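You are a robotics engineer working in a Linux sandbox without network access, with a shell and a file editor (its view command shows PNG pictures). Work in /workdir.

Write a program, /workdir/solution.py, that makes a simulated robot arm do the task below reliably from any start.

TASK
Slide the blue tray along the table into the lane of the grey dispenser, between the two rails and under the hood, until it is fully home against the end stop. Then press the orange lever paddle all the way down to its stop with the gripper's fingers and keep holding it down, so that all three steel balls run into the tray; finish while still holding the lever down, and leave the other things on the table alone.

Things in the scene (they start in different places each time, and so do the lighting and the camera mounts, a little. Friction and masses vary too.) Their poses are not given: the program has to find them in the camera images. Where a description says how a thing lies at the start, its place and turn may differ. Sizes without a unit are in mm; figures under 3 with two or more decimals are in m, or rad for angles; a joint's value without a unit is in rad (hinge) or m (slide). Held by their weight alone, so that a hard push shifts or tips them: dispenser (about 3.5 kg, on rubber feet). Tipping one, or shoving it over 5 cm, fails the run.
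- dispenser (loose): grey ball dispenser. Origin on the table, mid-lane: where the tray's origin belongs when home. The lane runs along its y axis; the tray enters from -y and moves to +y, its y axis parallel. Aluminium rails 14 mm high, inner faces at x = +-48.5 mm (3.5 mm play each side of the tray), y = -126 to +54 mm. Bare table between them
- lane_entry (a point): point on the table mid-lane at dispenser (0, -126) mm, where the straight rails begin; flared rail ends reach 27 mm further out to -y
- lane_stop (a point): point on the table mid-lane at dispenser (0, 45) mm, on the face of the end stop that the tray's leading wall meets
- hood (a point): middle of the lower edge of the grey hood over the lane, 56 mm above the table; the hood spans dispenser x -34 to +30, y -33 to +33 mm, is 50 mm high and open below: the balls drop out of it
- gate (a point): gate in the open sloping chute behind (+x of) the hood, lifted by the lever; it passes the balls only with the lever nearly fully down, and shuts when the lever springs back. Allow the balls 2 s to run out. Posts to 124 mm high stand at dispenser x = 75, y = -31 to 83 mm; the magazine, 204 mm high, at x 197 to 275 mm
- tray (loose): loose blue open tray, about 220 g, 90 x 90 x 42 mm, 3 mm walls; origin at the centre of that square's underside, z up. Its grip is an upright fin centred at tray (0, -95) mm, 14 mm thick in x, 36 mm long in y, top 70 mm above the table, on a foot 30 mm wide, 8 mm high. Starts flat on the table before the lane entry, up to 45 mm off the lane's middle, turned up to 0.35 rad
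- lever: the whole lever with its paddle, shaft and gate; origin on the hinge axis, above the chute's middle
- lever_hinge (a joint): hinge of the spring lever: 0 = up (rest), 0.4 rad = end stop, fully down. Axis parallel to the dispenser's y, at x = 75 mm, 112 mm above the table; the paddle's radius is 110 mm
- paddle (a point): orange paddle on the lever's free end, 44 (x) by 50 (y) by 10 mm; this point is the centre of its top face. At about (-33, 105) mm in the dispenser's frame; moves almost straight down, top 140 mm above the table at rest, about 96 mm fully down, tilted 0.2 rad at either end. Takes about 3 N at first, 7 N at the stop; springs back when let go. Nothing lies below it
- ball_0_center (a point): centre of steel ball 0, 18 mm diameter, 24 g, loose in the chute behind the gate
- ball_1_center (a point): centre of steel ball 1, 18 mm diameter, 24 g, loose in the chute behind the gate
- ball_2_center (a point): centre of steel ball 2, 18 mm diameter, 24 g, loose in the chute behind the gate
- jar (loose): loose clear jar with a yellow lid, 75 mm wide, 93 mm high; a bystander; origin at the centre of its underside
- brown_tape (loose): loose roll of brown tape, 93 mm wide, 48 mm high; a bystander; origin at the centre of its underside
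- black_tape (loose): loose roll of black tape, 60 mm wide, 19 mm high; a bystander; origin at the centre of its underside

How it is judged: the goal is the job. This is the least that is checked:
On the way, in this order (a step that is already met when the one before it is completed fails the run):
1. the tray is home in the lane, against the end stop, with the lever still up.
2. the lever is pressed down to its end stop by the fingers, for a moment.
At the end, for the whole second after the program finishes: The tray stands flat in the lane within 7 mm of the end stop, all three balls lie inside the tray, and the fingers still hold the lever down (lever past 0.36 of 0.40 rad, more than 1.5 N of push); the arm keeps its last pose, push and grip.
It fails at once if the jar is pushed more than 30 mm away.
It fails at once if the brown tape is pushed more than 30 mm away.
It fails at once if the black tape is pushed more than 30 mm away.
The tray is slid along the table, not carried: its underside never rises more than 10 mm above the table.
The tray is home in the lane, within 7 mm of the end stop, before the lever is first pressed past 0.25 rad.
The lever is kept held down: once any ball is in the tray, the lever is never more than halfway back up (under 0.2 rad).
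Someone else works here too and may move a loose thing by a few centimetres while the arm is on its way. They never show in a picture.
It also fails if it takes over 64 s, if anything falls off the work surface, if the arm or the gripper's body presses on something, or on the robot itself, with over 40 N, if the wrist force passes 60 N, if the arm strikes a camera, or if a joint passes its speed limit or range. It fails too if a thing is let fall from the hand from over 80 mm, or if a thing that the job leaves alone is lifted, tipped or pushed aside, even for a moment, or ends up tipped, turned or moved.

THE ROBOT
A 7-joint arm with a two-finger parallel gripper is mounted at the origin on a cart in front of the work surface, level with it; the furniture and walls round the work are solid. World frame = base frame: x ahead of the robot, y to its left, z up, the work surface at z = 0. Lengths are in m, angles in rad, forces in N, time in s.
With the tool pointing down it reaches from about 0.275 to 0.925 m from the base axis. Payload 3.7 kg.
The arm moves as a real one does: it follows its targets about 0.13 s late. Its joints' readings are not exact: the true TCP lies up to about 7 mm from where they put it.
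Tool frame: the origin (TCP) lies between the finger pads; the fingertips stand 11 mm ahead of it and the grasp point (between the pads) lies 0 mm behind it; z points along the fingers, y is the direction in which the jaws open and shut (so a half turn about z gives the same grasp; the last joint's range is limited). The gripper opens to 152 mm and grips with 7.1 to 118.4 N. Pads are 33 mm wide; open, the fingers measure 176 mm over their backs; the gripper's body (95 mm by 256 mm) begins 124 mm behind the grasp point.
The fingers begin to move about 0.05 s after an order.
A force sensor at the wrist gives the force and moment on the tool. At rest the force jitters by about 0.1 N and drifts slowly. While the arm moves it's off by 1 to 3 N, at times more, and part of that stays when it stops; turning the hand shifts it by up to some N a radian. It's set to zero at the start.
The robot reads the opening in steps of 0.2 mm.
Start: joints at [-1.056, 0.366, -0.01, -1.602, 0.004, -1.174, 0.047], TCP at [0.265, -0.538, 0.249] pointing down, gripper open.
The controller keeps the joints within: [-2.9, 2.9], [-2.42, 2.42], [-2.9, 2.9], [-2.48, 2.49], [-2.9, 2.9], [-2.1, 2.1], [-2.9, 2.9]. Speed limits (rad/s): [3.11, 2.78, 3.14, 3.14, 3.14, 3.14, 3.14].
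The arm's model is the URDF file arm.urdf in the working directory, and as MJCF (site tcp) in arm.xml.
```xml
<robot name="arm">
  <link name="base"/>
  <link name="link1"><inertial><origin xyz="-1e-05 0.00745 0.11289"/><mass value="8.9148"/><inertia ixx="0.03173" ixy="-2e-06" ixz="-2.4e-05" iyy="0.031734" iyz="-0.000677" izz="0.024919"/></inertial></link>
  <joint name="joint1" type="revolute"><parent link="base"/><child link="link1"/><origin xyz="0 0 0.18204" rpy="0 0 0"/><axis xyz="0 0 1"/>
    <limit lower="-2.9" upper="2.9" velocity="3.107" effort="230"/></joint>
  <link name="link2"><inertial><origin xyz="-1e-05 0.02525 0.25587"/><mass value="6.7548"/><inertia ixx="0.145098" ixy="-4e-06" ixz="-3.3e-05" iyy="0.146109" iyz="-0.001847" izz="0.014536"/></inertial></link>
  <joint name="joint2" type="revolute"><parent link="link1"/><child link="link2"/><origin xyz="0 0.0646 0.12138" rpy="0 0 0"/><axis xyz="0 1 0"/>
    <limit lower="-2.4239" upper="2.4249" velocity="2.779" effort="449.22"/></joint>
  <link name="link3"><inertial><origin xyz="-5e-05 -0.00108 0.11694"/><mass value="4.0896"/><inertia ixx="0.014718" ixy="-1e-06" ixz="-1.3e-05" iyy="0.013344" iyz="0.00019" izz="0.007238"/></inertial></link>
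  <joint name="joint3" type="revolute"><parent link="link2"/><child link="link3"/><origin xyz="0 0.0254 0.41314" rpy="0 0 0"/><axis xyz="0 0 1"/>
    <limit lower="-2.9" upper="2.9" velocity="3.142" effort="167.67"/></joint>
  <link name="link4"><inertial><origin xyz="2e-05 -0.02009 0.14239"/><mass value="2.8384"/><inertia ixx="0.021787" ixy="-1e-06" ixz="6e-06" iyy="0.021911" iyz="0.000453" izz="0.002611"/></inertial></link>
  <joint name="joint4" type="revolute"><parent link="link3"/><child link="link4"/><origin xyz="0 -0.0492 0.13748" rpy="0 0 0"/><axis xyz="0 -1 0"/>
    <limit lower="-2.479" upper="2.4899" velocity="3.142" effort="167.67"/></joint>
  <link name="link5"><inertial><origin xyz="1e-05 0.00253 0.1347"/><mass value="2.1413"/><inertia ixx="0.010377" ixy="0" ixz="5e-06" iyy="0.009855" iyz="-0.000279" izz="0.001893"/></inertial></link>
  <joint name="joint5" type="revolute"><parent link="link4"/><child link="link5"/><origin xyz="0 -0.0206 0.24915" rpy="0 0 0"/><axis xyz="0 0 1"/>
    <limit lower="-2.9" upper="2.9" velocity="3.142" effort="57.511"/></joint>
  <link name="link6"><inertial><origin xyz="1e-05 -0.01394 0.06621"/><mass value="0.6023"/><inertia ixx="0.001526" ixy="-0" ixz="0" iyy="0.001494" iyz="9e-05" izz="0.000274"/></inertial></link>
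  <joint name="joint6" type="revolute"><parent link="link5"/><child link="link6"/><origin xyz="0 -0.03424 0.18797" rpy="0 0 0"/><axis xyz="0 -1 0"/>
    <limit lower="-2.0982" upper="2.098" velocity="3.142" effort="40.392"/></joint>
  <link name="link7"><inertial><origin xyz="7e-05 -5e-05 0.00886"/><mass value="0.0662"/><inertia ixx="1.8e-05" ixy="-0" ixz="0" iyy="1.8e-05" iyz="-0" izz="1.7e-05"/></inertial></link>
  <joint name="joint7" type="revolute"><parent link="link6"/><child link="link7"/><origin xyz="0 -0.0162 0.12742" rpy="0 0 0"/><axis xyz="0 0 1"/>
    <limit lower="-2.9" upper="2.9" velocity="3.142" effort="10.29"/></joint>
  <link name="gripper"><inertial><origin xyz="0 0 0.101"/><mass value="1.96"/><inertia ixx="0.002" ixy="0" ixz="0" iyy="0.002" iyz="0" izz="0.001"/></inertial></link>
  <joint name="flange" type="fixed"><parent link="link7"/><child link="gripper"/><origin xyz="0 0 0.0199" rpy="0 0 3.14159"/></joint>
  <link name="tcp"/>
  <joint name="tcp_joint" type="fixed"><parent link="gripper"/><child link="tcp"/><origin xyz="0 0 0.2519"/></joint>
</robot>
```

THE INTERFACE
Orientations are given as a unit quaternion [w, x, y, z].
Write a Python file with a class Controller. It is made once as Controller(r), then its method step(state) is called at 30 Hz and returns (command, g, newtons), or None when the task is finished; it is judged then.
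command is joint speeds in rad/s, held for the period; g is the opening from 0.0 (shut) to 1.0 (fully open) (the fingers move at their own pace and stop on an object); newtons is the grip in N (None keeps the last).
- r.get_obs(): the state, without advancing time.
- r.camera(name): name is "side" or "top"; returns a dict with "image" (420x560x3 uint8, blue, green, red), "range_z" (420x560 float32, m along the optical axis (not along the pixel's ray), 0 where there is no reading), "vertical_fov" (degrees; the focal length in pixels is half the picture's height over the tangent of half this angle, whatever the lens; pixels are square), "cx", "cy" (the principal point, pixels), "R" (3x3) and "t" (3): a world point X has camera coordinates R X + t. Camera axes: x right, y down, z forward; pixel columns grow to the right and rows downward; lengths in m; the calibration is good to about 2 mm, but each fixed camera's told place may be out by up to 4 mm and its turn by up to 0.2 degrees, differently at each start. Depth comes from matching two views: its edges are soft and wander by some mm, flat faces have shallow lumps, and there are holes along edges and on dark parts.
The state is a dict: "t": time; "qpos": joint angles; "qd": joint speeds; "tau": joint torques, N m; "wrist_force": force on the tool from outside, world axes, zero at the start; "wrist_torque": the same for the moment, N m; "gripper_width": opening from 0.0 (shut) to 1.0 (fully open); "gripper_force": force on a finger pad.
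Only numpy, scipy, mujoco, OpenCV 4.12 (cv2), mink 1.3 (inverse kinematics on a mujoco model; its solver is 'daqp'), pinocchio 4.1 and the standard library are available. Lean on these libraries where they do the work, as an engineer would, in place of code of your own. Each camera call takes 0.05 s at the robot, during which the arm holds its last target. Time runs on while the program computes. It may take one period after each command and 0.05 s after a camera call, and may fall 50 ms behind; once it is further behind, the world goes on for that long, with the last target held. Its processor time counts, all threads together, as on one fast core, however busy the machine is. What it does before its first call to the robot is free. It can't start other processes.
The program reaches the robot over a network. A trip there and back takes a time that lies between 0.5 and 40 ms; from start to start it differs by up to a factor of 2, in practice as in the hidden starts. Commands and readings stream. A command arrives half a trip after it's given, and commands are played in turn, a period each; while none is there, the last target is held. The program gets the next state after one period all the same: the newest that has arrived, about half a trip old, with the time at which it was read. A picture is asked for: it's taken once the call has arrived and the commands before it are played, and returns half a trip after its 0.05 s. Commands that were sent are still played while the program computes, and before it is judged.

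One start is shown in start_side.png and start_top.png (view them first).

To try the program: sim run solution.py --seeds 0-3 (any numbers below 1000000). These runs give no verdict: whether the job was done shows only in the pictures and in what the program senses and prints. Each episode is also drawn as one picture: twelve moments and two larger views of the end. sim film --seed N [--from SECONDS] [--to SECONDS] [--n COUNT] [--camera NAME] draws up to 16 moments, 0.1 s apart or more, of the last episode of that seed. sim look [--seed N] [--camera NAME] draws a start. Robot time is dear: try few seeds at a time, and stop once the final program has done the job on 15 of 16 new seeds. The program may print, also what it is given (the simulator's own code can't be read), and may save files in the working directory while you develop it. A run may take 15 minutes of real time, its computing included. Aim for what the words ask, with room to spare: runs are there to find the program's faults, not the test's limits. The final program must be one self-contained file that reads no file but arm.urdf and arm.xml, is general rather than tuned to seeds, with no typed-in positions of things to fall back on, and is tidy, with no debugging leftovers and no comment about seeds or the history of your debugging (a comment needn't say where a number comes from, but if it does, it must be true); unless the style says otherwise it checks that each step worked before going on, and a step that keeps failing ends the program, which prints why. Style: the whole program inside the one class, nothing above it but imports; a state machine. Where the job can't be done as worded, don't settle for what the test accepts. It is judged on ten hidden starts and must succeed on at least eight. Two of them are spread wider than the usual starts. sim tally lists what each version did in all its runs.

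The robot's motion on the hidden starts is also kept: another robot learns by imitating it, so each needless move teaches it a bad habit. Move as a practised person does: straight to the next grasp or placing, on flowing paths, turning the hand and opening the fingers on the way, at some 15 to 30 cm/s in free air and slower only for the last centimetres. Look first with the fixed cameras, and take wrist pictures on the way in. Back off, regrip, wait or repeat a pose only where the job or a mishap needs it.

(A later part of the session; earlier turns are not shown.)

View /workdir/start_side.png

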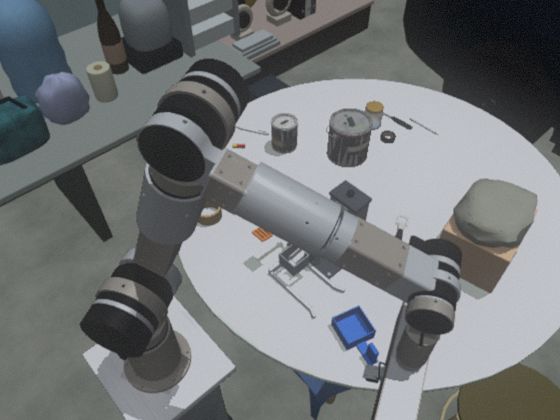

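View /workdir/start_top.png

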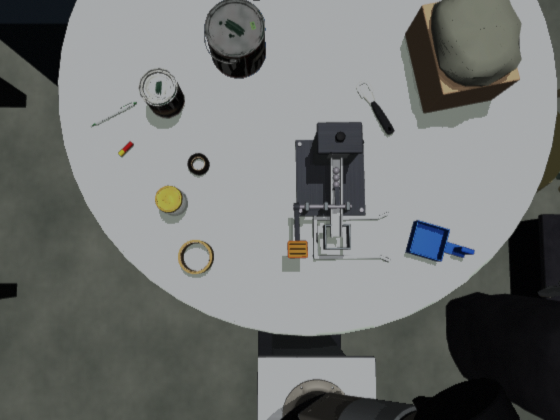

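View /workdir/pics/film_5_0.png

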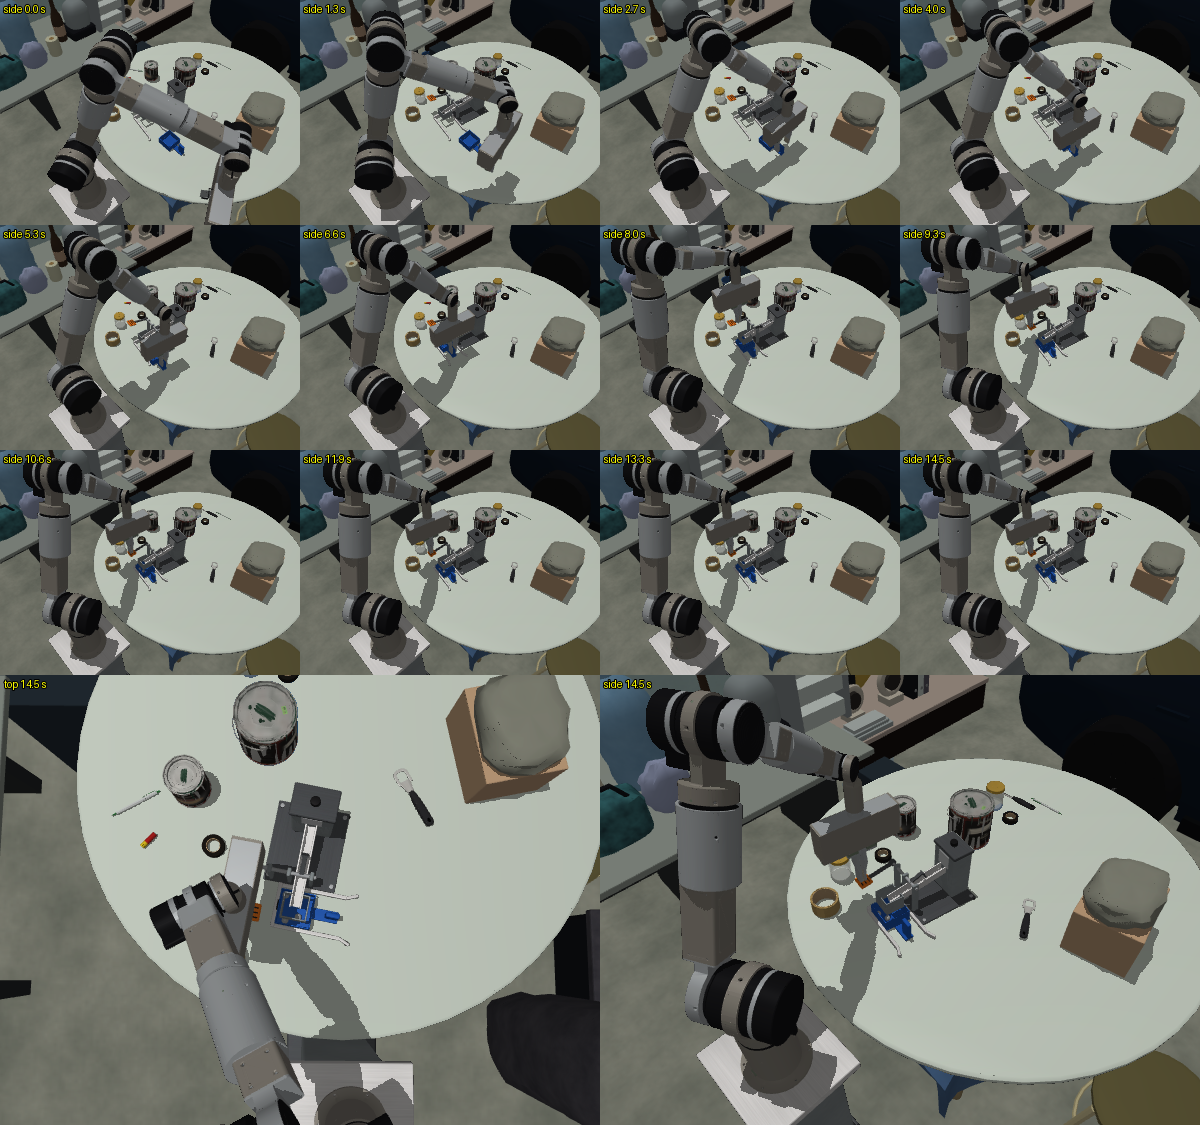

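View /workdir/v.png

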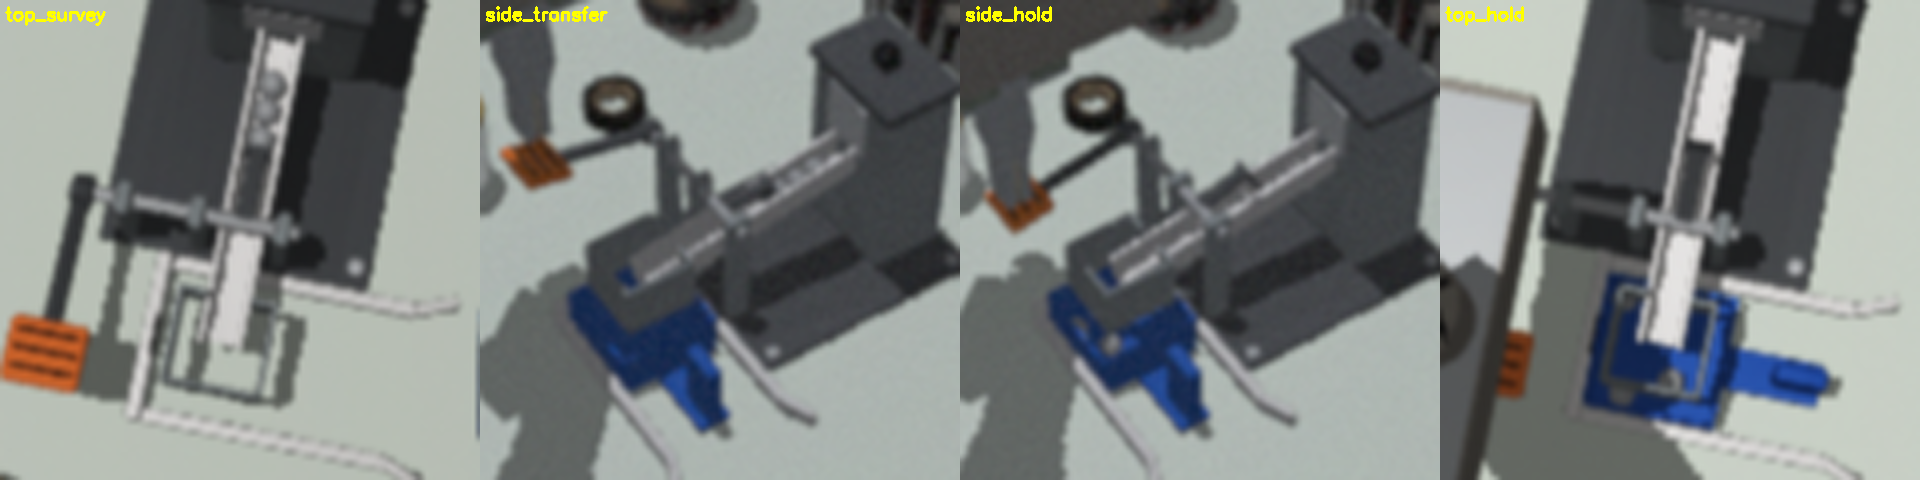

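```bash
cd /workdir; cat > dev/j2.py <<'E'
exec(open('dev/j.py').read().split("pan=[]")[0])
pan=[]
m=(t>2.5)&(t<8)
for j in (0,1,3,5,6):
    y=model([.03,.052],j)
    pan.append(('j%d'%(j+1),[1e3*(q[:,j]-y)[m],np.gradient(y,t)[m]]))
plot('v2.png',t[m]-2.5,pan)
np.set_printoptions(precision=1,suppress=True,linewidth=200,floatmode='fixed')
Y=np.array([model([.03,.052],j) for j in range(7)]).T
for i in np.nonzero((t>3.2)&(t<6.2))[0][::2]: print('%.2f'%t[i],1e3*(Y[i]-q[np.argmax(t>3.2)])[[1,3,5]],1e3*(q[i]-q[np.argmax(t>3.2)])[[1,3,5]],1e3*(q[i]-Y[i])[[1,3,5]],L[i][4][2].round(1))
E
python3 dev/j2.py -1
```

```text
3.21 [ 0.3 -1.0  0.0] [0.0 0.0 0.0] [-0.3  1.0 -0.0] -0.4
3.27 [ 0.3 -1.0  0.1] [-0.0  0.0  0.3] [-0.3  1.0  0.2] -0.7
3.39 [ 0.3 -1.0  0.1] [ 0.0 -0.0  0.4] [-0.3  1.0  0.2] -0.9
3.46 [-0.5 -1.9  0.2] [-0.1 -0.6  0.6] [0.4 1.3 0.4] 11.0
3.52 [-3.3 -6.7  2.1] [-1.3 -4.0  4.7] [2.0 2.7 2.7] 15.2
3.59 [ -8.5 -16.2   6.5] [ -5.2 -12.5  11.2] [3.2 3.7 4.7] 15.4
3.66 [-15.0 -28.5  12.2] [-10.9 -24.8  16.7] [4.1 3.7 4.5] 14.7
3.73 [-22.2 -42.0  18.6] [-17.5 -38.6  22.6] [4.7 3.4 4.0] 15.1
3.79 [-29.5 -55.8  25.1] [-24.4 -52.6  29.0] [5.1 3.3 3.9] 15.4
3.86 [-36.9 -69.8  31.6] [-31.4 -66.6  35.4] [5.5 3.2 3.7] 14.3
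3.92 [-44.3 -83.6  38.1] [-38.5 -80.6  41.6] [5.8 3.0 3.5] 12.6
3.99 [-51.5 -97.2  44.4] [-45.5 -94.4  47.4] [6.1 2.8 3.0] 11.8
4.06 [ -58.0 -109.1   49.9] [ -51.8 -106.8   52.0] [6.2 2.2 2.1] 8.8
4.12 [ -62.4 -117.3   53.6] [ -56.2 -115.7   54.6] [6.2 1.6 1.0] 6.1
4.24 [ -65.8 -123.2   56.1] [ -59.3 -121.8   56.5] [6.5 1.3 0.4] 8.1
4.31 [ -66.4 -124.0   56.4] [ -59.5 -122.3   56.6] [6.9 1.8 0.1] 7.2
4.38 [ -66.6 -124.2   56.3] [ -59.5 -122.3   56.6] [7.1 1.9 0.2] 7.6
4.44 [ -66.8 -124.2   56.2] [ -59.5 -122.3   56.6] [7.3 2.0 0.4] 7.5
4.51 [ -67.1 -124.4   56.1] [ -59.5 -122.3   56.6] [7.6 2.2 0.5] 7.4
4.58 [ -67.4 -124.7   56.1] [ -59.7 -122.8   56.6] [7.8 1.9 0.5] 13.6
4.64 [ -67.8 -125.0   56.0] [ -60.2 -123.7   56.6] [7.6 1.4 0.6] 5.4
4.71 [ -68.2 -125.3   55.9] [ -60.5 -124.3   56.6] [7.6 1.0 0.6] 4.2
4.78 [ -68.5 -125.6   55.9] [ -60.9 -124.9   56.6] [7.5 0.7 0.7] -0.2
4.84 [ -68.7 -125.8   55.9] [ -62.1 -125.5   56.5] [6.6 0.3 0.7] -2.2
4.91 [ -68.9 -126.1   55.9] [ -63.9 -126.0   56.5] [5.0 0.1 0.6] -2.7
4.97 [ -69.0 -126.3   56.1] [ -65.7 -126.1   56.5] [3.3 0.2 0.5] -2.6
5.04 [ -69.0 -126.3   56.1] [ -67.0 -126.0   56.5] [2.0 0.3 0.4] -2.6
5.11 [ -68.8 -126.1   56.1] [ -67.3 -126.0   56.5] [1.4 0.0 0.5] -2.9
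5.17 [ -68.4 -125.4   55.8] [ -67.3 -126.1   56.5] [ 1.0 -0.7  0.7] -3.1
5.24 [ -67.8 -124.3   55.4] [ -67.3 -126.1   56.5] [ 0.4 -1.7  1.2] -2.4
5.31 [ -66.9 -122.9   54.7] [ -67.3 -126.0   56.6] [-0.4 -3.1  1.9] -3.4
5.38 [ -65.9 -121.0   53.9] [ -67.3 -123.9   56.5] [-1.4 -2.8  2.6] -2.7
5.44 [ -64.7 -118.8   52.8] [ -67.3 -120.5   55.3] [-2.6 -1.8  2.5] -2.2
5.51 [ -63.3 -116.1   51.6] [ -67.3 -116.9   53.2] [-4.1 -0.8  1.6] -2.2
5.58 [ -61.6 -113.0   50.2] [ -67.2 -113.2   51.3] [-5.6 -0.2  1.1] -1.7
5.64 [ -59.8 -109.5   48.5] [ -65.3 -109.2   49.3] [-5.6  0.4  0.8] -2.3
5.71 [ -57.7 -105.7   46.7] [ -62.1 -105.0   47.2] [-4.4  0.7  0.5] -1.8
5.78 [ -55.5 -101.4   44.7] [ -58.5 -100.6   44.9] [-3.0  0.8  0.2] -2.2
5.84 [-53.0 -96.7  42.5] [-54.9 -95.8  42.6] [-1.8  1.0  0.1] -2.9
5.91 [-50.4 -91.7  40.1] [-51.4 -90.6  40.1] [-1.1  1.1 -0.0] -2.5
5.97 [-47.7 -86.7  37.7] [-48.3 -85.4  37.7] [-0.6  1.2  0.0] -2.1
6.04 [-45.5 -82.3  35.6] [-45.8 -81.0  35.8] [-0.3  1.4  0.1] -1.5
6.11 [-43.9 -79.3  34.2] [-44.1 -77.9  34.4] [-0.2  1.4  0.2] -0.9
6.17 [-42.9 -77.6  33.4] [-43.2 -76.4  33.6] [-0.3  1.2  0.1] -0.6
```

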